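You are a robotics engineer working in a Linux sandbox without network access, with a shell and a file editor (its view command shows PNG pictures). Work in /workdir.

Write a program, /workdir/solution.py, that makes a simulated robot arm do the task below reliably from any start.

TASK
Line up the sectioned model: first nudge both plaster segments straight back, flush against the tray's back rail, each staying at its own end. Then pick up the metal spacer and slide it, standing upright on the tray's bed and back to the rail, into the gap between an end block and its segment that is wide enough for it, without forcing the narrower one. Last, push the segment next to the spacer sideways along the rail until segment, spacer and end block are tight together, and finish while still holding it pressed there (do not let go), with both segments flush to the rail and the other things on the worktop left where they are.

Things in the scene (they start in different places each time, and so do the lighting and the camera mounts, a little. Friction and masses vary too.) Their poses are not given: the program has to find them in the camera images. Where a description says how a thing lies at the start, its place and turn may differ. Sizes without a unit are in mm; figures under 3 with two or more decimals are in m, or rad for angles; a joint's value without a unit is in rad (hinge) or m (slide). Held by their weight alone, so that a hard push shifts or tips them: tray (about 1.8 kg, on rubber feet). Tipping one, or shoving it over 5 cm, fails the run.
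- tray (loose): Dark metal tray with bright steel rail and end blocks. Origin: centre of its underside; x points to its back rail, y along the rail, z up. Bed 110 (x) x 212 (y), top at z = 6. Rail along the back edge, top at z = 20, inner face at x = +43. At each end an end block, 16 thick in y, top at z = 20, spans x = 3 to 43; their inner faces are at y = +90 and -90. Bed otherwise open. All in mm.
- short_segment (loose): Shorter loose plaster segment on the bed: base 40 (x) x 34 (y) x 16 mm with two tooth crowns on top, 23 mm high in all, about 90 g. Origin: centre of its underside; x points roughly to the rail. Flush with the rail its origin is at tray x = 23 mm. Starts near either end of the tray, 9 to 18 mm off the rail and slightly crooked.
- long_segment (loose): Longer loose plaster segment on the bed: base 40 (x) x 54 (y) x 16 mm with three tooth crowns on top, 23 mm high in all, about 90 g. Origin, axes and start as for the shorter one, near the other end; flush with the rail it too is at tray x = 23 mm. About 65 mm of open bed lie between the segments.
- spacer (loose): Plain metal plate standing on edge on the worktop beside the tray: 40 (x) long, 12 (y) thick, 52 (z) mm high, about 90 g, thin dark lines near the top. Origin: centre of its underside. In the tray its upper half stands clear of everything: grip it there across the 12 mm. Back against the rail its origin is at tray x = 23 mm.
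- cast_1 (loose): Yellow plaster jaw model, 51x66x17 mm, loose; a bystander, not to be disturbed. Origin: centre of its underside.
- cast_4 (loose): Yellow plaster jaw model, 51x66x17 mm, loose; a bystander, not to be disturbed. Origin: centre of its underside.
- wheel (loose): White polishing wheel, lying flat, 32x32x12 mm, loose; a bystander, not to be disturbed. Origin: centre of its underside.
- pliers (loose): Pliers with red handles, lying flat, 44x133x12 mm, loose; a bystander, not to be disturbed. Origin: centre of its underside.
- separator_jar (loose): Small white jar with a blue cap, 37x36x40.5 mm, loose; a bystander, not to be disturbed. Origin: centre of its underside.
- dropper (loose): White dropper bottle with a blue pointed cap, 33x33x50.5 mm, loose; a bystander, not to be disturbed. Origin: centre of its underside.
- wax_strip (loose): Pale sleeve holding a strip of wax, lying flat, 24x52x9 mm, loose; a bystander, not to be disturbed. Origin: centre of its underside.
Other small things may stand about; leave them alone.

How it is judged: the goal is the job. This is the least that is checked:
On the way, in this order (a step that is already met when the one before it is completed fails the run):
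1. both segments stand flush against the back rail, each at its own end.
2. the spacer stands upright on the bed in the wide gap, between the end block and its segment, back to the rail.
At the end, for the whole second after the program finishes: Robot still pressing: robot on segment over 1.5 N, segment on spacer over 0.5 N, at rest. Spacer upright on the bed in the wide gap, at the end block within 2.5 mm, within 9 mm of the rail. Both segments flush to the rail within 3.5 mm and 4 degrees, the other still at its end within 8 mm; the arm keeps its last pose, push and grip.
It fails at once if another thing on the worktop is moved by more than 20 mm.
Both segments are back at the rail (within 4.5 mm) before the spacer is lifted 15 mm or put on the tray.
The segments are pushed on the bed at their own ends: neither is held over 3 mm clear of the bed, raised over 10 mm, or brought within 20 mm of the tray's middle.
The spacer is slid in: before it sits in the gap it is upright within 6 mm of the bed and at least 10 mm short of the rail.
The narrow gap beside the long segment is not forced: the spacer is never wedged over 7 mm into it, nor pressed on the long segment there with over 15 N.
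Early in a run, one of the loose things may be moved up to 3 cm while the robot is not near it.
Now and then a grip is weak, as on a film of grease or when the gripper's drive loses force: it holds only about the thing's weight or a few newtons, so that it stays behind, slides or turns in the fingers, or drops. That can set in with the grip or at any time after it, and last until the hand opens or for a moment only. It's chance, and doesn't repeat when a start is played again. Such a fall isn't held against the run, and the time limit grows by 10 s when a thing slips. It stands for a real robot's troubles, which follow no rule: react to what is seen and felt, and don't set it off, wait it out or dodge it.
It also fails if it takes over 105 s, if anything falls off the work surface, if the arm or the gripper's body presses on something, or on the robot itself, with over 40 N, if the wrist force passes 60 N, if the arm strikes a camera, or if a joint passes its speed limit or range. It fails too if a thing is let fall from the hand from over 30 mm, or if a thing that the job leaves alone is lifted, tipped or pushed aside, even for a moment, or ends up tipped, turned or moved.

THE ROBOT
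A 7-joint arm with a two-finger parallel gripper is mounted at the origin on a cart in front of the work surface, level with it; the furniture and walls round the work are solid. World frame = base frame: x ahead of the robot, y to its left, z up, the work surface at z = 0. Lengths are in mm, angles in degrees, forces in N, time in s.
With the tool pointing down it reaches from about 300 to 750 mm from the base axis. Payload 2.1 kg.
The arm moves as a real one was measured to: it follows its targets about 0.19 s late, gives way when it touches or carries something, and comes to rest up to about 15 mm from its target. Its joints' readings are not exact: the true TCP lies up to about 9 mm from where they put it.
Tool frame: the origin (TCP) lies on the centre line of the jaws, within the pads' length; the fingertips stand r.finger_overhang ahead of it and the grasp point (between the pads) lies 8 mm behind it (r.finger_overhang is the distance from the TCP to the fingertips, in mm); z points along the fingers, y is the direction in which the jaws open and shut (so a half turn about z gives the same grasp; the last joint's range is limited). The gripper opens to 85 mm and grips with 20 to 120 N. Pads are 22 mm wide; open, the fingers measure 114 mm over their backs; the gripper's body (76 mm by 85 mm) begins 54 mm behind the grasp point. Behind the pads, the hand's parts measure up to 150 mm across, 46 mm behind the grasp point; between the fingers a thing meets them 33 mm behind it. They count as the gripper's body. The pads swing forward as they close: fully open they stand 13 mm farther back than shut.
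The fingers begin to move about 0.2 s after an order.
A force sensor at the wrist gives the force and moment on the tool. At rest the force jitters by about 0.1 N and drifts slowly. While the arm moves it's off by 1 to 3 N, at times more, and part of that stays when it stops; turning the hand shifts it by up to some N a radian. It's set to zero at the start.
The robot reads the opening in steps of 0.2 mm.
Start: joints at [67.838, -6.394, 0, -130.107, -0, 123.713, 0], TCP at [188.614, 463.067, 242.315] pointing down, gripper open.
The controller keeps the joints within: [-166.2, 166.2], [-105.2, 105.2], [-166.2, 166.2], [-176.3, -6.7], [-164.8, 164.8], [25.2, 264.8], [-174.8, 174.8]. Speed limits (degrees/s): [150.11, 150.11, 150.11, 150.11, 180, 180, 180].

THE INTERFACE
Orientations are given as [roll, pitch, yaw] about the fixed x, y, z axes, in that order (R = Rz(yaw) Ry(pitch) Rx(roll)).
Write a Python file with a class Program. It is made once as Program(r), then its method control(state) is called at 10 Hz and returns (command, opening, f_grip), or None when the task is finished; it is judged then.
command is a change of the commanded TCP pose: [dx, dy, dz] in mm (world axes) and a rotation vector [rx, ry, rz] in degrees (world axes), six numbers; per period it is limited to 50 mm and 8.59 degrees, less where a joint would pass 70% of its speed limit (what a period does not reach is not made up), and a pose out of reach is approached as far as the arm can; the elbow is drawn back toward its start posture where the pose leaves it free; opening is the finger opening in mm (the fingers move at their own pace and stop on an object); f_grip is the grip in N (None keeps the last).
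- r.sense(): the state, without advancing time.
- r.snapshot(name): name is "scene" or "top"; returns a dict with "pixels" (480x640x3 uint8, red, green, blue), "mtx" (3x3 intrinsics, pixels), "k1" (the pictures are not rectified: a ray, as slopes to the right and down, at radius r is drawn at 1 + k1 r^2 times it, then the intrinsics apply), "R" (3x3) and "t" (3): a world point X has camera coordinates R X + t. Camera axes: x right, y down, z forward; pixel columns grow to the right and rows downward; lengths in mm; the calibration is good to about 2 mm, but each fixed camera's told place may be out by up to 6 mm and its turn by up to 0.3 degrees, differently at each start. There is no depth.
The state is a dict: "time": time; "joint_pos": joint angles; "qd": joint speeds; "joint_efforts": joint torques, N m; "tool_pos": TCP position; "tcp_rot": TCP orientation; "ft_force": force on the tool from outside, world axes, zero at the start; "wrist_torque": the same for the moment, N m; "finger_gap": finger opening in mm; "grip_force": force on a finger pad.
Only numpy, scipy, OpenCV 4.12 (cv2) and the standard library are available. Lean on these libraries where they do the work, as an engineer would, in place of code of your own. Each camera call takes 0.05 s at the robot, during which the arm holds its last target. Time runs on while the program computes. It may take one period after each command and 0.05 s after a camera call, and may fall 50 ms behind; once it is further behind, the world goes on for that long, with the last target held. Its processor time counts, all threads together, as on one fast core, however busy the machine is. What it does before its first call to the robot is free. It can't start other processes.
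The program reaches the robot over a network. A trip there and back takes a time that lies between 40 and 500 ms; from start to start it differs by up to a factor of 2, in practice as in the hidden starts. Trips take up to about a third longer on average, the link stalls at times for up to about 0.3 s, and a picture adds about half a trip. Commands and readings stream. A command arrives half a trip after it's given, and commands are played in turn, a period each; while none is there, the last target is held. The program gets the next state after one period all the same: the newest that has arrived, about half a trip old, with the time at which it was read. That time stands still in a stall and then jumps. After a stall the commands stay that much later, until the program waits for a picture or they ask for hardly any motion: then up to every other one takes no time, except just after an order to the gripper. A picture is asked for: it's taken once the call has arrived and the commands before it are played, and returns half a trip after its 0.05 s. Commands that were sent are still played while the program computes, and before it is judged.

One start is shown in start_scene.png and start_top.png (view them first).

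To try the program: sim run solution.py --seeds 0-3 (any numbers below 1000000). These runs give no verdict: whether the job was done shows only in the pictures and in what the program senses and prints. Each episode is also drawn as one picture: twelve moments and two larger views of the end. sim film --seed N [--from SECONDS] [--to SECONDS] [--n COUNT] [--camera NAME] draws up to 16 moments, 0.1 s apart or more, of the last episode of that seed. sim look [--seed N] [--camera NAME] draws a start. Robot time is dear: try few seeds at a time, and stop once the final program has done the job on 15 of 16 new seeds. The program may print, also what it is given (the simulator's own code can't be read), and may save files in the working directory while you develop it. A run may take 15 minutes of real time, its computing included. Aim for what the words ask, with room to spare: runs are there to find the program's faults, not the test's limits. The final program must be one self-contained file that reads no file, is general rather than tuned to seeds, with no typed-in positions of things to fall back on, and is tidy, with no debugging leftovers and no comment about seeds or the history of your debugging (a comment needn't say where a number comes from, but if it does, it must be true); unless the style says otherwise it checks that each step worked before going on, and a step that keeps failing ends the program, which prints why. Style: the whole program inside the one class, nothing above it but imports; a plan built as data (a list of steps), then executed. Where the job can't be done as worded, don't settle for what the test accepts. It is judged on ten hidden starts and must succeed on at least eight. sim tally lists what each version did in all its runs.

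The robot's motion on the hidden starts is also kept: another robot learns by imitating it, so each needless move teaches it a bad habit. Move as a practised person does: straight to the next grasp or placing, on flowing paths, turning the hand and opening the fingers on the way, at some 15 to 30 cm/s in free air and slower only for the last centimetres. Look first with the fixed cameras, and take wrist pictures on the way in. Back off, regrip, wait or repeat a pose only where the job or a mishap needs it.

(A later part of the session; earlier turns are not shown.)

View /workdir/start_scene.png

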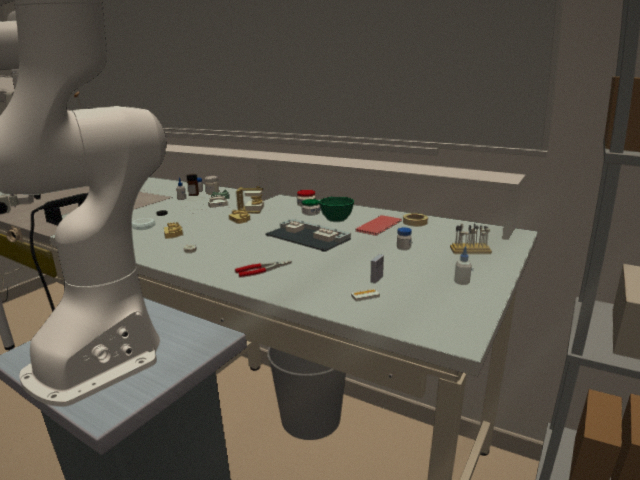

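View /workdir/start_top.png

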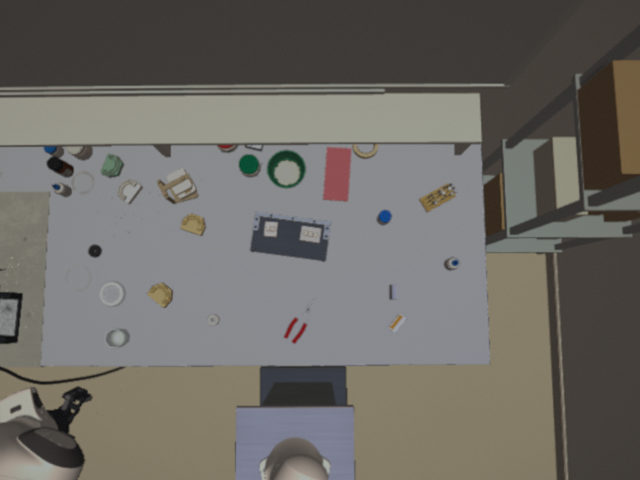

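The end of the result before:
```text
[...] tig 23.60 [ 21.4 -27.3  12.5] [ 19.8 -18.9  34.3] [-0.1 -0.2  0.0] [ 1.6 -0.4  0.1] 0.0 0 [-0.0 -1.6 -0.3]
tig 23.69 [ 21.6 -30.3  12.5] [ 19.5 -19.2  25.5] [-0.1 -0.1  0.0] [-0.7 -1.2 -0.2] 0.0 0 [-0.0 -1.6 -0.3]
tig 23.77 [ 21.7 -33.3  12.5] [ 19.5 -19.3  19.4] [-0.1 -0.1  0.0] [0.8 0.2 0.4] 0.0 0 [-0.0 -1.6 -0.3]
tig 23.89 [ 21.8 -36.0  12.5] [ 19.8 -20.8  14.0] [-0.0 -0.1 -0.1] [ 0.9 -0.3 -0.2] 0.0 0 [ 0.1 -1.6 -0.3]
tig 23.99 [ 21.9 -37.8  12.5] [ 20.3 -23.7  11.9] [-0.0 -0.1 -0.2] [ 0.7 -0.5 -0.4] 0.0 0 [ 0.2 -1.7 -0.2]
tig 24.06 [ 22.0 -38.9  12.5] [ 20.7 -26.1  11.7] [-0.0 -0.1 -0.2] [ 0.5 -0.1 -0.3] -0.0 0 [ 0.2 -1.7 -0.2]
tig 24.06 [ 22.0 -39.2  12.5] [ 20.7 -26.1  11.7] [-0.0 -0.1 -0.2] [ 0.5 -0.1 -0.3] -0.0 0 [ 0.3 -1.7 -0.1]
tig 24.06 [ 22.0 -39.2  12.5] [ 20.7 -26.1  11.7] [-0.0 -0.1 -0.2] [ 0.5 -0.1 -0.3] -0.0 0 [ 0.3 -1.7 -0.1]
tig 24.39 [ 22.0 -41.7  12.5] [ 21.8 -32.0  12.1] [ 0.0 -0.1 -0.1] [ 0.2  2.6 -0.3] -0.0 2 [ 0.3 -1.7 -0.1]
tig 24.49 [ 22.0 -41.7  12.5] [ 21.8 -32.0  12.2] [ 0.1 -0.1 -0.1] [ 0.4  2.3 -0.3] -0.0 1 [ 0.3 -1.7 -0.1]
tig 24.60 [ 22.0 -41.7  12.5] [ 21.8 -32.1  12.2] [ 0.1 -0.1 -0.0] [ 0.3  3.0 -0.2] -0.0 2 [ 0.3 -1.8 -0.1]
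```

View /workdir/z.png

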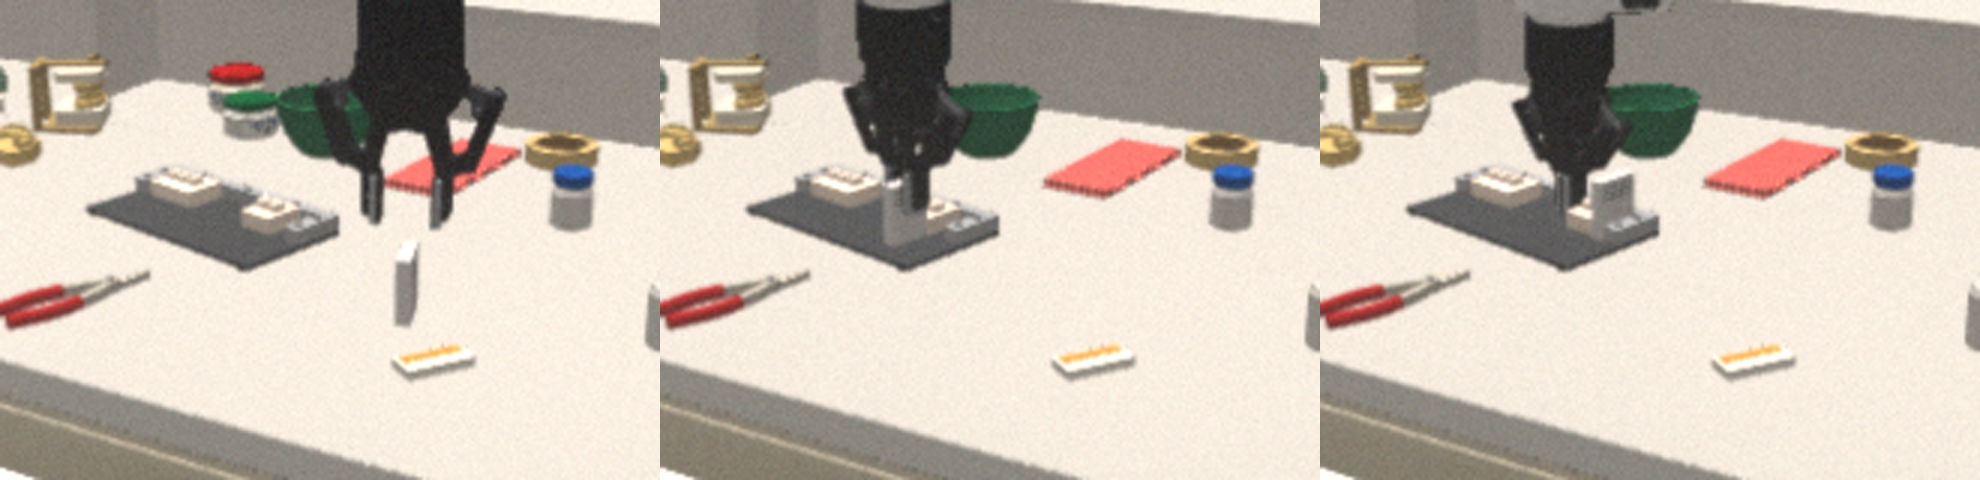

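```bash
cd /workdir; python3 - <<'E'
s=open('solution.py').read()
def rep(a,b,new):
    global s
    i=s.index(a);j=s.index(b,i);s=s[:i]+new+s[j:]
s=s.replace("PAD_HALF, PAD_THICK = 11.0, 7.5","PAD_HALF, FINGER_BACK = 11.0, 12.0")
rep("        self.plan = [","        self.state = r.sense()","""        self.plan = [
            {'name': 'survey', 'do': self.survey, 'tries': 3},
            {'name': 'approach', 'do': self.approach, 'tries': 3},
            {'name': 'nudge', 'do': self.nudge, 'tries': 3},
            {'name': 'search', 'do': self.search, 'tries': 2, 'mishap_only': True},
            {'name': 'stand up', 'do': self.stand_up, 'tries': 2, 'mishap_only': True},
            {'name': 'pick', 'do': self.pick, 'tries': 4},
            {'name': 'carry', 'do': self.carry, 'tries': 4},
            {'name': 'slide', 'do': self.slide, 'tries': 4},
            {'name': 'tighten', 'do': self.tighten, 'tries': 3},
        ]
""")
s=s.replace("""        self.script = self.execute()""","""        self.backdrop = {}
        self.sidesteps = [0.0]
        self.script = self.execute()""")
s=s.replace("""        index = 0
        while index < len(self.plan):
            step = self.plan[index]
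""","""        index, mishap = 0, False
        while index < len(self.plan):
            step = self.plan[index]
            mishap = mishap and step.get('mishap_only', False)
            if step.get('mishap_only') and not mishap:
                index += 1
                continue
""").replace("index = names.index(resume)","index, mishap = names.index(resume), True")
rep("    def survey","    # ---- places",'''    def survey(self):
        """Find the tray, the segments and the spacer, and bring the two cameras into agreement."""
        top, scene = self.picture('top'), self.picture('scene')
        trip = (scene['time'] - top['time'] - 0.05) / 1.5
        self.delay = int(np.clip((trip + 0.35) / self.PERIOD, 4, 9))
        layout = self.spot_layout(top)
        if layout is None:
            yield from self.hold(5)
            return 'the tray with its two segments is not in view', 'survey'
        self.layout = self.fit_layout([top], layout)
        self.tray_shift = self.align(scene, self.layout_boxes(self.layout))
        self.spacer = self.spot_spacer(top, self.shifted(scene, self.tray_shift))
        if self.spacer is None:
            yield from self.hold(5)
            return 'the spacer is not in view', 'survey'
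        self.spacer_shift = self.align(scene, self.spacer_boxes(self.spacer), self.tray_shift)
        self.free_spot = self.spacer[:2, 3].copy()
        self.centre = self.layout['tray'][:2].copy()
        self.side = np.sign(self.layout['short'][1])
        self.to_nudge = self.nearest_first(self.WIDTH)
        self.remember(top, scene)
        self.note('layout', self.layout, self.spacer[:3, 3], self.yaw(self.spacer), self.tray_shift, self.spacer_shift)

    def approach(self):
        """Go over the first segment; there, see where the hand truly is and whether anything has moved."""
        self.opening = self.NUDGE_OPENING
        hover = self.over_tray(*self.behind(self.to_nudge[0], 13), 48)
        path = [(hover, 170)]
        if self.distance_to(hover) > 60:
            path.insert(0, (self.raised(self.between(self.goal, hover, 0.8), hover[2, 3] + 45), self.FAST))
        yield from self.move(*path)
        yield from self.hold(3)
        scene = self.picture('scene')
        at_tray, at_spacer = self.shifted(scene, self.tray_shift), self.shifted(scene, self.spacer_shift)
        if not self.calibrate(at_tray):
            return 'the hand cannot be made out', 'approach'
        self.layout = self.follow_layout(at_tray)
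        if self.explained(at_tray, self.layout_boxes(self.layout)) < 0.8:
            yield from self.stand_off()
            return 'the tray is no longer as it was seen', 'survey'
        spacer = self.follow_spacer(at_spacer)
        if spacer is not self.spacer:
            top = self.picture('top')
            spacer = self.spot_spacer(top, at_spacer)
            if spacer is not None:
                self.spacer, self.free_spot = spacer, spacer[:2, 3].copy()
                self.remember(top, scene)

    def nudge(self):
        """Push each segment straight back with the fingertips until the rail is felt."""
        stop = self.FLUSH_X - 20 - self.PAD_HALF
        while self.to_nudge:
            name = self.to_nudge[0]
            hand = self.hand_on_tray()
            if hand[2] > 30:
                x, y = self.behind(name, 13)
                path = [(self.over_tray(x, y, 36), self.NEAR)]
            else:
                x, y = self.behind(name, 9)
                x = min(x, hand[0] - 10)
                path = [(self.over_tray(x, hand[1], self.PUSH_Z + 3), self.NEAR),
                        (self.over_tray(x, y + 0.15 * (hand[1] - y), self.PUSH_Z + 3), 170)]
            yield from self.move(*path, (self.over_tray(x, y, self.PUSH_Z), 60),
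                                 (self.over_tray(stop + 2, y, self.PUSH_Z), self.SLOW), until=self.bumped)
            back = self.tray()[:3, 0]
            firm = yield from self.press(back, 2.0, 12)
            error = stop - self.hand_on_tray()[0]
            self.note('nudged', name, firm, error, self.hand_on_tray(), self.force())
            if not firm or abs(error) > 12:
                self.relax()
                yield from self.move((self.over_tray(x, y, 48), self.NEAR))
                return f'the {name} segment did not come up against the rail', 'approach'
            self.learn_offset(back, error + back @ self.offset_at(self.goal[:3, 3]), 0.5)
            self.layout[name] = np.array([self.FLUSH_X, self.layout[name][1], 0.0])
            self.to_nudge.pop(0)

    def search(self):
        """Draw the arm out of the cameras' way and find a lost spacer, standing or lying."""
        yield from self.stand_off()
        top, scene = self.picture('top'), self.picture('scene')
        spacer = self.spot_lost_spacer(top, self.shifted(scene, (self.tray_shift + self.spacer_shift) / 2))
        if spacer is None:
            return 'the spacer is nowhere to be seen', 'search'
        self.spacer = spacer
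        self.note('found', spacer)

    def stand_up(self):
        """Take a spacer that lies flat by its edges, with the hand leaning, and turn it on to its foot."""
        if self.spacer[2, 2] > 0.7:
            return
        up = self.spacer[:3, 2]
        centre = self.apply(self.spacer, (0, 0, 30))
        heading = np.degrees(np.arctan2(up[1], up[0]))
        turn = 180 * round((self.layout['tray'][2] - heading) / 180)
        lean = self.frame(0, 0, 0, 0)
        lean[:3, :3] = Rotation.from_euler('y', 40, degrees=True).as_matrix()
        grasp = self.frame(*centre + (0, 0, 2), heading) @ lean @ self.frame(0, 0, self.r.finger_overhang, turn) @ self.DOWN
        grasp = self.target(grasp)
        self.opening = 62.0
        yield from self.move((self.raised(grasp, grasp[2, 3] + 70), self.FAST), (self.raised(grasp, grasp[2, 3] + 20), self.NEAR))
        yield from self.hold(4)
        self.rest_force = self.state['ft_force']
        yield from self.move((grasp, self.SLOW), until=self.bumped)
        yield from self.hold(3)
        yield from self.jaws(0.0)
        if abs(self.state['finger_gap'] - self.SPACER[0]) > 4:
            yield from self.jaws(62.0)
            return 'the fingers did not close on the lying spacer', 'search'
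        held = np.linalg.inv(self.hand()) @ self.spacer
        held[1, 3] = 0
        yaw = self.yaw(self.spacer)
        standing = self.frame(*self.free_spot, 0, yaw)
        place = self.target(standing @ np.linalg.inv(held))
        yield from self.move((self.raised(self.goal, place[2, 3] + 25), self.NEAR), (self.raised(place, place[2, 3] + 25), 170),
                             (self.raised(place, place[2, 3] + 8), 60), (self.raised(place, place[2, 3] - 1), 20))
        self.rest_force = self.state['ft_force']
        if abs(self.state['finger_gap'] - self.SPACER[0]) > 4:
            return 'the spacer slipped out while being turned', 'search'
        yield from self.press(np.array([0, 0, -1.0]), 1.5, 8)
        self.relax()
        yield from self.jaws(62.0)
        yield from self.move((self.raised(self.goal, self.goal[2, 3] + 55), self.NEAR))
        self.spacer = standing

    def pick(self):
        """Go over the spacer, make sure from there that both segments are flush, and grip its upper half."""
        hover = self.at_spacer(self.SPACER[2] + 20)
        path = [(hover, 170)]
        if self.distance_to(hover) > 60:
            cruise = hover[2, 3] + 12
            path = [(self.raised(self.between(self.goal, hover, share), cruise), self.FAST) for share in (0.3, 0.8)] + path
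        hand = self.hand_on_tray()
        if hand[2] < 25:
            path.insert(0, (self.over_tray(hand[0] - 8, hand[1], 45), 130))
        yield from self.move(*path, opening=(self.PICK_OPENING, min(2, len(path) - 1)))
        yield from self.hold(1)
        top, scene = self.picture('top'), self.picture('scene')
        at_tray, at_spacer = self.shifted(scene, self.tray_shift), self.shifted(scene, self.spacer_shift)
        view = at_tray if self.spacer[2, 3] > 3 else at_spacer
        self.calibrate(view)
        spacer = self.follow_spacer(view)
        if spacer is None:
            return 'the spacer is not where it stood', 'search'
        self.spacer = spacer
        self.remember(top, scene)
        self.layout = self.fit_layout([top, at_tray], self.layout)
        self.note('layout', self.layout, self.gap())
        self.to_nudge = self.nearest_first(name for name in self.WIDTH if not self.flush(name))
        if self.to_nudge:
            return 'a segment is not flush with the rail', 'approach' if spacer[2, 3] < 3 else None
        if self.gap()[1] < self.SPACER[1] + 1:
            return 'neither gap is wide enough for the spacer', None
        clear = yield from self.move((self.at_spacer(self.SPACER[2] + 6), 60), (self.at_spacer(self.GRIP_Z), 70), until=self.bumped)
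        yield from self.hold(1)
        if clear:
            yield from self.jaws(0.0)
        self.note('gripped', self.state['finger_gap'], self.state['grip_force'], self.tool()[:3, 3] - self.goal[:3, 3])
        if not self.holding():
            yield from self.let_go()
            return 'the fingers did not close on the spacer', 'pick'
        at = self.apply(np.linalg.inv(self.hand()), self.spacer[:3, 3])
        self.held = self.frame(at[0], 0, at[2], 0) @ self.DOWN

    def carry(self):
        """Bring the spacer in front of the wide gap, just over the bed, and see how it sits in the fingers."""
        y = self.gap()[0]
        front = self.with_spacer(-27, y, self.BED_Z + 9)
        path = [(front, self.NEAR)]
        if self.distance_to(front) > 25:
            lift = self.goal[2, 3] + 36
            start = self.apply(np.linalg.inv(self.tray()), self.spacer[:3, 3])
            path = [(self.raised(self.goal, lift), 110)]
            if abs(start[1]) > 140 and start[1] * y < 0:
                path.append((self.raised(self.with_spacer(-32, np.sign(start[1]) * 115, 0), lift), 220))
            path += [(self.raised(self.with_spacer(-31, y + 22 * np.sign(start[1] - y), 0), lift - 4), 220), (front, 80)]
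        yield from self.move(*path, until=lambda: not self.holding())
        yield from self.hold(3)
        scene = self.picture('scene')
        if not self.holding():
            spacer = self.follow_spacer(self.shifted(scene, self.spacer_shift))
            self.spacer = self.spacer if spacer is None else spacer
            yield from self.let_go()
            return 'the spacer slipped out of the fingers', 'search' if spacer is None else 'pick'
        scene = self.shifted(scene, self.tray_shift)
        if not self.calibrate(scene, holding=True):
            return 'the hand cannot be made out', 'carry'
        if self.slipped(scene):
            yield from self.set_down(-27, y)
            return 'the spacer has moved in the fingers', 'pick'

    def slide(self):
        """Stand the spacer on the bed and slide it through the gap until the rail is felt."""
        tray = self.tray()
        middle = self.gap()[0]
        y, z = middle + self.sidesteps.pop(0), self.BED_Z - 0.5
        yield from self.move((self.with_spacer(-26, y, z + 3), 30), (self.with_spacer(-23, y, z), 20),
                             (self.with_spacer(-14, y, z), 20), (self.with_spacer(self.FLUSH_X + 1, y, z), self.SLOW),
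                             until=lambda: self.force() @ tray[:3, 0] < -2.2 or not self.holding())
        firm = yield from self.press(tray[:3, 0], 1.8, self.FLUSH_X + 5 - self.spacer_on_tray()[0], goal_free=True)
        at = self.spacer_on_tray()
        self.note('slid', firm, at, y, self.force())
        self.relax()
        if firm and self.holding() and abs(at[0] - self.FLUSH_X) < 4:
            return
        yield from self.hold(4)
        scene = self.shifted(self.picture('scene'), self.tray_shift)
        if not self.holding():
            self.sidesteps = [0.0]
            yield from self.let_go()
            return 'the spacer slipped out of the fingers', 'search'
        self.calibrate(scene, holding=True)
        slipped = self.slipped(scene)
        at = self.spacer_on_tray()
        self.note('seen at', at, slipped)
        if at[0] > self.FLUSH_X - 4:
            return
        towards = 1 if middle > at[1] else -1
        self.sidesteps = self.sidesteps or [2.0 * towards, -3.5 * towards, 0.0]
        yield from self.move((self.with_spacer(-27, at[1], self.BED_Z + 1), self.SLOW))
        if slipped:
            yield from self.set_down(-27, middle)
        return 'the spacer caught on its way into the gap', 'pick' if slipped else 'slide'

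    def tighten(self):
        """Let go, step over the short segment and press it along the rail against the spacer."""
        self.spacer = self.tray() @ self.frame(self.FLUSH_X, self.gap()[0], self.BED_Z, 0)
        hand = self.hand_on_tray()
        self.opening = self.RELEASE_OPENING
        yield from self.hold(3)
        x, clear = self.FLUSH_X - 1.5, self.BED_Z + self.SPACER[2] + 16
        start = self.layout['short'][1] - self.side * (self.WIDTH['short'] / 2 + self.FINGER_BACK + 10)
        tight = self.side * (self.BLOCK_Y - self.SPACER[1] - self.WIDTH['short'] - self.FINGER_BACK)
        yield from self.move((self.over_tray(hand[0], hand[1], clear), 110), (self.over_tray(x, start, clear - 6), 150),
                             (self.over_tray(x, start, 28), 110), (self.over_tray(x, start, self.PUSH_Z), 55),
                             (self.over_tray(x + 1, tight + 3 * self.side, self.PUSH_Z), 30), opening=(0.0, 1))
        firm = yield from self.press(self.side * self.tray()[:3, 1], 3.2, 4)
        yield from self.hold(self.delay)
        error = self.side * (self.hand_on_tray()[1] - tight)
        self.note('tight', firm, error, self.hand_on_tray(), self.force() @ self.tray()[:3, :3])
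        if not firm or abs(error) > 4:
            return 'segment, spacer and end block did not close up', None

    # ---- actions shared by the steps

    def let_go(self):
        self.relax()
        yield from self.jaws(self.PICK_OPENING)
        yield from self.move((self.raised(self.goal, max(self.goal[2, 3], self.SPACER[2] + 36)), self.NEAR))

    def set_down(self, x, y):
        yield from self.move((self.with_spacer(x, y, self.BED_Z - 1), 30))
        yield from self.press(np.array([0, 0, -1.0]), 1.5, 4)
        self.spacer = self.tray() @ self.frame(*self.spacer_on_tray()[:2], self.BED_Z, 0)
        yield from self.let_go()

    def stand_off(self):
        azimuth = np.arctan2(self.centre[1], self.centre[0])
        away = self.frame(340 * np.cos(azimuth), 340 * np.sin(azimuth), 170, self.layout['tray'][2]) @ self.DOWN
        yield from self.move((self.raised(self.goal, max(self.goal[2, 3], 90)), 150), (away, self.FAST))
        yield from self.hold(2)

''')
s=s.replace("""    def target(self, hand):""","""    def flush(self, name):
        x, _, yaw = self.layout[name]
        return x > self.FLUSH_X - 2.5 and abs(yaw) < 3.5

    def nearest_first(self, names):
        return sorted(names, key=lambda name: abs(self.layout[name][1] - self.hand_on_tray()[1]))

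    def distance_to(self, pose):
        return np.linalg.norm(pose[:2, 3] - self.goal[:2, 3])

    def spacer_on_tray(self):
        return (np.linalg.inv(self.tray()) @ self.hand() @ self.held)[:3, 3]

    def bumped(self):
        return np.linalg.norm(self.force()) > 6

    def target(self, hand):""")
rep("    def steer","        lead = self.friction_lead()",'''    def relax(self):
        self.goal = self.tool()
        self.trail = [self.goal]

    def steer(self, touching=False):
        self.trail = (self.trail + [self.goal])[-self.delay - 2:]
        points = np.array([pose[:3, 3] for pose in self.trail])
        legs = np.diff(points, axis=0)
        lengths = np.linalg.norm(legs, axis=1)
        if not touching and len(legs) > self.delay and 1 < lengths.min() and lengths.max() < 8:
            here = self.state['tool_pos']
            share = np.clip(((here - points[:-1]) * legs).sum(1) / lengths ** 2, 0, 1)
            misses = points[:-1] + share[:, None] * legs - here
            nearest = np.linalg.norm(misses, axis=1).argmin()
            along = legs[nearest] / lengths[nearest]
            error = misses[nearest] - along * (along @ misses[nearest])
            self.trim = np.clip(self.trim + 0.4 / self.delay * np.clip(error, -2, 2), -5, 5)
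''')
s=s.replace("opening=None, flow=False","opening=None").replace("now >= opening[1] * times[-1]","window.mean() >= times[opening[1]]")
rep("    def press","    def jaws",'''    def press(self, direction, force, travel, goal_free=False):
        lead = force / 0.4 + 1
        limit = (self.state['tool_pos'] if goal_free else self.goal[:3, 3]) @ direction + travel
        for count in range(60):
            felt = -self.force() @ direction
            track = [state['tool_pos'] @ direction for state in self.recent(0.25)]
            still = len(track) > 1 and np.ptp(track) < 0.4
            advance = track[-1] + lead - self.goal[:3, 3] @ direction
            if felt >= force and (still and advance < 2.5 or felt > force + 2):
                return True
            if track[-1] > limit:
                return False
            if still and count > self.delay:
                lead = min(lead + 0.3, 14)
            self.goal = self.goal.copy()
            self.goal[:3, 3] += direction * np.clip(advance, -1.5, 2.5)
            yield self.steer(touching=True)
        return False

''')
s=s.replace("""        cam['grey'] =""","""        self.relax()
        cam['time'] = self.state['time']
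        cam['grey'] =""")
s=s.replace("""    @staticmethod
    def project""","""    def remember(self, top, scene):
        for cam in (top, scene):
            grey = np.where(cam['arm'], self.backdrop.get(cam['name'], cam['grey']), cam['grey'])
            view = cam if cam is top else self.shifted(cam, self.spacer_shift)
            spacer = self.region(view, self.spacer_boxes(self.spacer), 3)
            self.backdrop[cam['name']] = cv2.inpaint(grey.round().astype(np.uint8), spacer.astype(np.uint8), 2, cv2.INPAINT_TELEA)

    @staticmethod
    def project""")
rep("    def follow_layout","    def fit_spacer",'''    def follow_layout(self, scene):
        layout = self.layout
        self.note('tray explained', self.explained(scene, self.layout_boxes(layout)))
        if self.explained(scene, self.layout_boxes(layout)) < 0.9:
            patch = self.patch(scene, self.layout_boxes(layout), 12)
            tray = self.fit(lambda t: self.misfit(scene, self.layout_boxes({**layout, 'tray': t}), patch), layout['tray'], 25)
            layout = self.fit_layout([scene], {**layout, 'tray': tray})
        seen = self.fit_layout([scene], layout)
        self.note('tray change', {k: seen[k] - self.layout[k] for k in seen})
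        moved = max(np.linalg.norm(seen[name][:2] - self.layout[name][:2]) for name in seen) > 3
        return self.fit_layout([self.picture('top'), scene], seen) if moved else self.layout

''')
rep("    def follow_spacer","    def calibrate",'''    def follow_spacer(self, scene):
        seen = self.fit_spacer(scene, self.spacer, 5, self.backdrop['scene'])
        score = self.explained(scene, self.spacer_boxes(seen), backdrop=self.backdrop['scene'])
        self.note('spacer change', score, seen[:2, 3] - self.spacer[:2, 3], self.yaw(seen) - self.yaw(self.spacer))
        if score < 0.6:
            return None
        return seen if np.linalg.norm(seen[:2, 3] - self.spacer[:2, 3]) > 3 else self.spacer

    def spot_lost_spacer(self, top, scene):
        change = cv2.blur(np.abs(scene['grey'] - self.backdrop['scene']), (2, 2)) > 12
        blobs = cv2.morphologyEx((change & ~scene['arm']).astype(np.uint8), cv2.MORPH_CLOSE, np.ones((5, 5)))
        _, _, stats, centres = cv2.connectedComponentsWithStats(blobs)
        lying = self.frame(0, self.SPACER[2] / 2, self.SPACER[1] / 2, 0)
        lying[:3, :3] = Rotation.from_euler('x', 90, degrees=True).as_matrix()
        best, found = 0.0, None
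        for i in 1 + np.argsort(-stats[1:, cv2.CC_STAT_AREA])[:4]:
            ray = cv2.undistortPoints(centres[i], scene['mtx'], np.array([scene['k1'], 0, 0, 0])).ravel()
            eye, ray = -scene['R'].T @ scene['t'], scene['R'].T @ (*ray, 1)
            for rest, height in ((np.eye(4), self.SPACER[2] / 2), (lying, self.SPACER[1] / 2)):
                x, y, _ = eye + ray * (height - eye[2]) / ray[2]
                if stats[i, cv2.CC_STAT_AREA] < 30 or not 300 < np.hypot(x, y) < 750 or ray[2] > 0:
                    continue
                z = self.support((x, y, 0))
                x, y, _ = eye + ray * (z + height - eye[2]) / ray[2]
                around = [self.box(self.frame(x, y, z, 0), (-42, -42, 0), (42, 42, 2 * height), 'spacer')]
                patches = [self.patch(cam, around, 2, self.backdrop[cam['name']]) for cam in (top, scene)]
                pose = lambda p: self.frame(p[0], p[1], z, p[2]) @ rest
                residual = lambda p: np.concatenate([self.misfit(cam, self.spacer_boxes(pose(p)), patch)
                                                     for cam, patch in zip((top, scene), patches)])
                starts = [np.array([x + d * ray[0], y + d * ray[1], yaw]) for d in (0, 10) for yaw in range(-90, 90, 20)]
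                starts.sort(key=lambda p: np.abs(residual(p)).sum())
                fitted = min((self.fit(residual, p, 15) for p in starts[:4]), key=lambda p: np.abs(residual(p)).sum())
                before = sum(((grey - 128 * backdrop) ** 2).sum() for _, grey, backdrop in patches)
                gain = before - (residual(fitted) ** 2).sum()
                self.note('lost candidate', fitted, z, height, gain, gain / before)
                if gain > max(best, 0.4 * before):
                    best, found = gain, pose(fitted)
        if found is None or found[2, 2] > 0.7:
            return found
        face = np.array([(x, 0, z) for x in (-8, 0, 8) for z in (9, 11, 13, 15, 37, 39, 41, 43)], float)
        u, v = self.project(top, self.apply(found, face) + (0, 0, 6)).round().astype(int).T
        foot, head = top['grey'][v, u].reshape(3, 2, 4).mean((0, 2))
        self.note('ends', float(foot), float(head))
        flip = np.array([[-1, 0, 0, 0], [0, 1, 0, 0], [0, 0, -1, self.SPACER[2]], [0, 0, 0, 1]])
        return found if head < foot else found @ flip

    def support(self, point):
        x, y, _ = self.apply(np.linalg.inv(self.tray()), point)
        return self.BED_Z if abs(x) < 55 and abs(y) < 106 else 0.0

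    def slipped(self, scene):
        hand = self.hand()
        pivot = self.frame(0, 0, 0, 0)

        def held(change):
            pivot[:3, :3] = Rotation.from_euler('y', change[2], degrees=True).as_matrix()
            return self.frame(change[0], 0, change[1], 0) @ pivot @ self.held

        fingers = self.hand_boxes(scene, hand)
        boxes = lambda change: fingers + self.spacer_boxes(hand @ held(change))
        starts = [np.array([x, z, 0.0]) for x in (-10, 0, 10) for z in (-8, 0, 7, 14, 21)]
        starts += [np.array([0.0, 0, tilt]) for tilt in (-25, -12, 12, 25)]
        mask = self.region(scene, [boxes(start)[-1] for start in starts], 2)
        patch = self.samples(scene, mask, self.backdrop['scene'])
        residual = lambda change: np.r_[self.misfit(scene, boxes(change), patch), change]
        cost = lambda change: np.log1p((residual(change) / 6) ** 2).sum()
        change = self.fit(residual, min(starts, key=cost), 10)
        self.note('in hand', change, cost(change), cost(np.zeros(3)))
        if np.all(np.abs(change) < (4, 3, 5)):
            return False
        self.held = held(change)
        return True

''')
s=s.replace("def calibrate(self, scene, held=None)","def calibrate(self, scene, holding=False)")
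rep("        def boxes(change):\n            pose = self.frame(*(change @ axes)","        change = np.zeros(2)","""        def boxes(change):
            return self.hand_boxes(scene, self.frame(*(change @ axes), 0) @ hand)

""")
s=s.replace("""            mask[:cut] = False
            patch = self.samples(scene, mask, self.backdrop)""","""            mask[:cut] = False
            if holding:
                mask &= ~self.region(scene, self.spacer_boxes(hand @ self.held), 3)
            patch = self.samples(scene, mask, self.backdrop['scene'])""")
s=s.replace("""        before = self.offset_at(hand[:3, 3])""","""        if self.misfit(scene, boxes(change), patch).var() > 0.4 * patch[1].var():
            return False
        before = self.offset_at(hand[:3, 3])""")
s=s.replace("""def patch(self, cam, boxes, margin):
        return self.samples(cam, self.region(cam, boxes, margin) & ~cam['arm'])""","""def patch(self, cam, boxes, margin, backdrop=None):
        return self.samples(cam, self.region(cam, boxes, margin) & ~cam['arm'], backdrop)""")
rep("    def explained","    def align","""    def explained(self, cam, boxes, margin=3, backdrop=None):
        patch = self.patch(cam, boxes, margin, backdrop)
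        _, grey, behind = patch
        if len(grey) < 30:
            return 0.0
        return 1 - self.misfit(cam, boxes, patch).var() / ((grey - 128 * behind).var() + 4)

""")
s=s.replace("""def fit_spacer(self, cam, pose, margin=3):
        patch = self.patch(cam, self.spacer_boxes(pose), margin)""","""def fit_spacer(self, cam, pose, margin=3, backdrop=None):
        patch = self.patch(cam, self.spacer_boxes(pose), margin, backdrop)""")
s=s.replace("""            if self.explained(top, boxes) < 0.7:""","""            if self.explained(top, boxes) < 0.7:""")
open('solution.py','w').write(s)
E
cat >> devtail.py <<'E'
    def tighten(s):
        r = yield from super().tighten()
        keep = s.goal, s.rest_force
        s.picture('scene'); s.goal, s.rest_force = keep
        s.note('final force', s.force() @ s.tray()[:3, :3])
        return r
E
export OMP_NUM_THREADS=1 OPENBLAS_NUM_THREADS=1; python3 off.py | grep -v cand | head -5; ./go.sh 1 5 8
```

```text
0 0 t 0.26 [ 463.2 -211.6] [0.9 0.1] [ -41.3 -238.     0. ]
1 0 t 0.24 [ 586.  -280.3] [-0.2  0.7] [-109.1 -376.7    0. ]
2 0 t 0.18 [ 507.5 -327.7] [0.8 0.4] [ -11.8 -320.7    0. ]
3 0 t 0.23 [ 521.  -232.3] [-0.6 -1.2] [ -54.  -240.4    0. ]
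4 0 t 0.26 [ 526.8 -275.5] [ 1.8 -1.1] [ -37.1 -288.4    0. ]
seed 1: ran (25.61 s, 0.68 s of it while the program computed)
  peaks (forces smoothed over 0.04 s; joint_speed as a share of its limit): {'wrist_N': 4.2, 'joint_speed': 0.16}
  printed:
    0.0 STEP survey
    0.2 picture top 0.24 [ 0. -0. -0.] [0. 0. 0.]
    0.6 picture scene 0.36 [ 0. -0.  0.] [0. 0. 0.]
    0.6 layout {'tray': '[608.9 111.2  12.8]', 'long': '[ 7.9 54.8 -0.2]', 'short': '[  9.9 -55.8  -1. ]'} [ 586.  -280.3    0. ] -18.59 [ 9.6 -0.5] [9.5 0.2]
    0.6 STEP approach
    4.1 picture scene 0.37 [-0.6  0.1  0.5] [0. 0. 0.]
    4.1 hand seen [-13.1   2.7] 9.72
    4.1 offset [-6.9 11.1  2.1]
    4.1 tray explained 0.98
    4.1 tray change {'tray': '[-0.1  0.2 -0.3]', 'long': '[-0.3  0.2  3.1]', 'short': '[ 0.4 -0.3  2.5]'}
    4.1 spacer change 0.93 [16.  -7.2] -13.14
    4.5 picture top 0.33 [ 0.  -0.1  0.1] [0. 0. 0.]
    4.5 STEP nudge
    6.9 nudged long True -0.68 [-7.3 55.3 13.1] [-2.1 -0.5  2.1]
    9.4 nudged short True 1.08 [ -9.1 -54.7  13.1] [-2.6 -0.4  2. ]
    9.4 STEP pick
    11.9 picture top 0.35 [ 0.1 -0.5 -0.8] [ 0.3  0.3 -0.8]
    12.3 picture scene 0.36 [ 1.1 -0.3  1.1] [ 0.3  0.3 -0.8]
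    12.3 hand seen [-3.5  0.3] 7.92
    12.3 offset [-5.2 14.   2.1]
    12.3 spacer change 0.97 [0.2 0.2] 3.21
    12.3 layout {'tray': '[608.8 111.2  12.8]', 'long': '[23.4 54.4  0.3]', 'short': '[ 23.4 -55.3  -0.1]'} ['-81.17', '17.67']
    14.3 gripped 10.97 61.65 [ 1.3  0.4 -0.5]
    14.3 STEP carry
    17.4 picture scene 0.38 [-0.9  1.1 -3. ] [ 0.5 -0.3 -0.7]
    17.4 hand seen [-0.6  0.8] 10.44
    17.4 offset [-6.8 12.   2.5]
    17.4 in hand [-3.9 -1.2  2.9] 323.96 353.27
    17.4 STEP slide
    20.1 slid True [ 24.1 -81.1   6.1] -81.17 [-2.3 -0.2  2.5]
    20.1 STEP tighten
    23.9 tight True 0.63 [ 23.3 -32.6  12.1] [-1.   3.8  2. ]
    24.2 picture scene 0.35 [-1.3  8.8  0.1] [ 1.  -0.7 -0.6]
    24.2 final force [-0.9  3.7  1.9]
    Done: segment, spacer and end block are pressed together.
seed 1 drawn, picture: /workdir/pics/film_30_1.png
1 run
seed 5: ran (27.4 s, 0.54 s of it while the program computed)
  peaks (forces smoothed over 0.04 s; joint_speed as a share of its limit): {'wrist_N': 5.46, 'joint_speed': 0.17}
  printed:
    0.0 STEP survey
    0.3 picture top 0.33 [ 0.  0. -0.] [0. 0. 0.]
    0.8 picture scene 0.45 [0. 0. 0.] [0. 0. 0.]
    0.8 layout {'tray': '[624.3  41.3  -6.4]', 'long': '[  5.6 -54.   -1.8]', 'short': '[ 5.7 55.  -4.1]'} [ 602.5 -245.8    0. ] -2.68 [-3.5  1.7] [-1.7 -0.4]
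    0.8 STEP approach
    4.6 picture scene 0.47 [ 0.3  0.6 -0.1] [0. 0. 0.]
    4.6 hand seen [-5.9  1.7] 9.24
    4.6 offset [-2.6  5.4  1.3]
    4.6 tray explained 0.98
    4.6 tray change {'tray': '[0.3 0.4 0.5]', 'long': '[-0.3 -0.1 -0.5]', 'short': '[-1.2 -1.5  0.9]'}
    4.6 spacer change 0.89 [-0.1  0.4] -0.07
    4.6 STEP nudge
    7.2 nudged short True -0.58 [-7.4 55.5 13.1] [-3.   0.   1.3]
    10.0 nudged long True 0.81 [ -8.8 -53.1  13.5] [-2.2  0.1  2. ]
    10.0 STEP pick
    12.3 picture top 0.52 [ 1.2 -1.  -1. ] [ 0.3  0.1 -0.5]
    12.7 picture scene 0.45 [ 0.5 -0.1  0.6] [ 0.3  0.1 -0.5]
    12.7 hand seen [-3.4  0.6] 10.77
    12.7 offset [-1.5  8.   1.5]
    12.7 spacer change 0.83 [-29.4  11.4] -1.75
    12.7 layout {'tray': '[624.4  41.3  -6.3]', 'long': '[ 22.3 -54.5  -1.1]', 'short': '[23.  55.9 -0.6]'} ['81.47', '17.05']
    15.2 gripped 10.76 61.56 [1.5 0.6 0.6]
    15.2 STEP carry
    18.6 picture scene 0.51 [ 0.4  0.5 -1.3] [-0.1  0.   0.3]
    18.6 hand seen [-0.9  0.7] 8.49
    18.6 offset [-2.9  5.7  1.7]
    18.6 in hand [ 1.2 -0.3  2.4] 351.39 410.58
    18.6 STEP slide
    21.6 slid True [20.5 81.8  6.3] 81.47 [-2.   0.2  1.1]
    21.6 STEP tighten
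    25.5 tight True -0.95 [21.7 31.  12.7] [-1.  -5.1  1.3]
    26.0 picture scene 0.50 [-1.8 -8.6  0.7] [0.4 0.4 0.3]
    26.0 final force [-0.9 -5.1  1.3]
    Done: segment, spacer and end block are pressed together.
seed 5 drawn, picture: /workdir/pics/film_31_5.png
1 run
seed 8: ran (26.49 s, 0.7 s of it while the program computed)
  peaks (forces smoothed over 0.04 s; joint_speed as a share of its limit): {'wrist_N': 4.96, 'joint_speed': 0.16}
  printed:
    0.0 STEP survey
    0.3 picture top 0.28 [-0.  0.  0.] [0. 0. 0.]
    0.6 picture scene 0.32 [-0. -0. -0.] [0. 0. 0.]
    0.6 layout {'tray': '[586.  153.1   8.3]', 'long': '[  6.1 -54.6  -1.7]', 'short': '[13.  55.5 -1.5]'} [ 473.9 -256.8    0. ] -9.31 [ 3.3 -0.9] [ 1.4 -2.3]
    0.6 STEP approach
    4.1 picture scene 0.54 [-0.1  0.3  0.1] [0. 0. 0.]
    4.1 hand seen [-3.2  0.7] 10.30
    4.1 offset [-1.7  2.7  0.6]
    4.1 tray explained 0.98
    4.1 tray change {'tray': '[-0.1  0.4  0.1]', 'long': '[ 0.1 -0.3  0.9]', 'short': '[ 0.  -0.8  3. ]'}
    4.1 spacer change 0.97 [15.2  2.8] 2.43
    4.5 picture top 0.33 [ 0.4 -0.3  0.6] [0. 0. 0.]
    4.5 STEP nudge
    6.9 nudged short True -2.90 [-5.1 55.9 13.2] [-2.5 -0.6  1.3]
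    9.3 nudged long True 1.03 [ -9.  -53.5  13.5] [-4.  -0.3  4.7]
    9.3 STEP pick
    12.1 picture top 0.47 [-0.3  0.2  0.1] [ 0.2  0.3 -0.6]
    12.4 picture scene 0.35 [ 0.4 -0.1  0.3] [ 0.2  0.3 -0.6]
    12.4 hand seen [-0.8  0.9] 11.16
    12.4 offset [-1.4  1.8  2.1]
    12.4 spacer change 0.97 [0.9 0.1] 1.42
    12.4 layout {'tray': '[586.2 153.1   8.3]', 'long': '[ 22.5 -53.2  -0.2]', 'short': '[22.7 55.5  0.1]'} ['81.26', '17.48']
    14.4 gripped 10.97 61.45 [ 1.3  0.4 -0.1]
    14.4 STEP carry
    18.4 picture scene 0.45 [-0.7  0.1 -1.8] [-0.2 -0.2 -0.6]
    18.4 hand seen [-0.7  1.8] 6.34
    18.4 offset [-4.3  1.1  2.3]
    18.4 in hand [-1.3 -0.1 -0.2] 280.21 302.28
    18.4 STEP slide
    21.2 slid True [24.5 81.3  6. ] 81.26 [-2.1 -0.7  1.6]
    21.2 STEP tighten
    24.8 tight True -1.92 [22.3 30.1 12.1] [-1.  -4.9  1.3]
    25.1 picture scene 0.34 [ 1.  -8.7  0.1] [ 0.4  0.5 -0.3]
    25.1 final force [-1.  -4.8  1.3]
    Done: segment, spacer and end block are pressed together.
seed 8 drawn, picture: /workdir/pics/film_32_8.png
1 run
```

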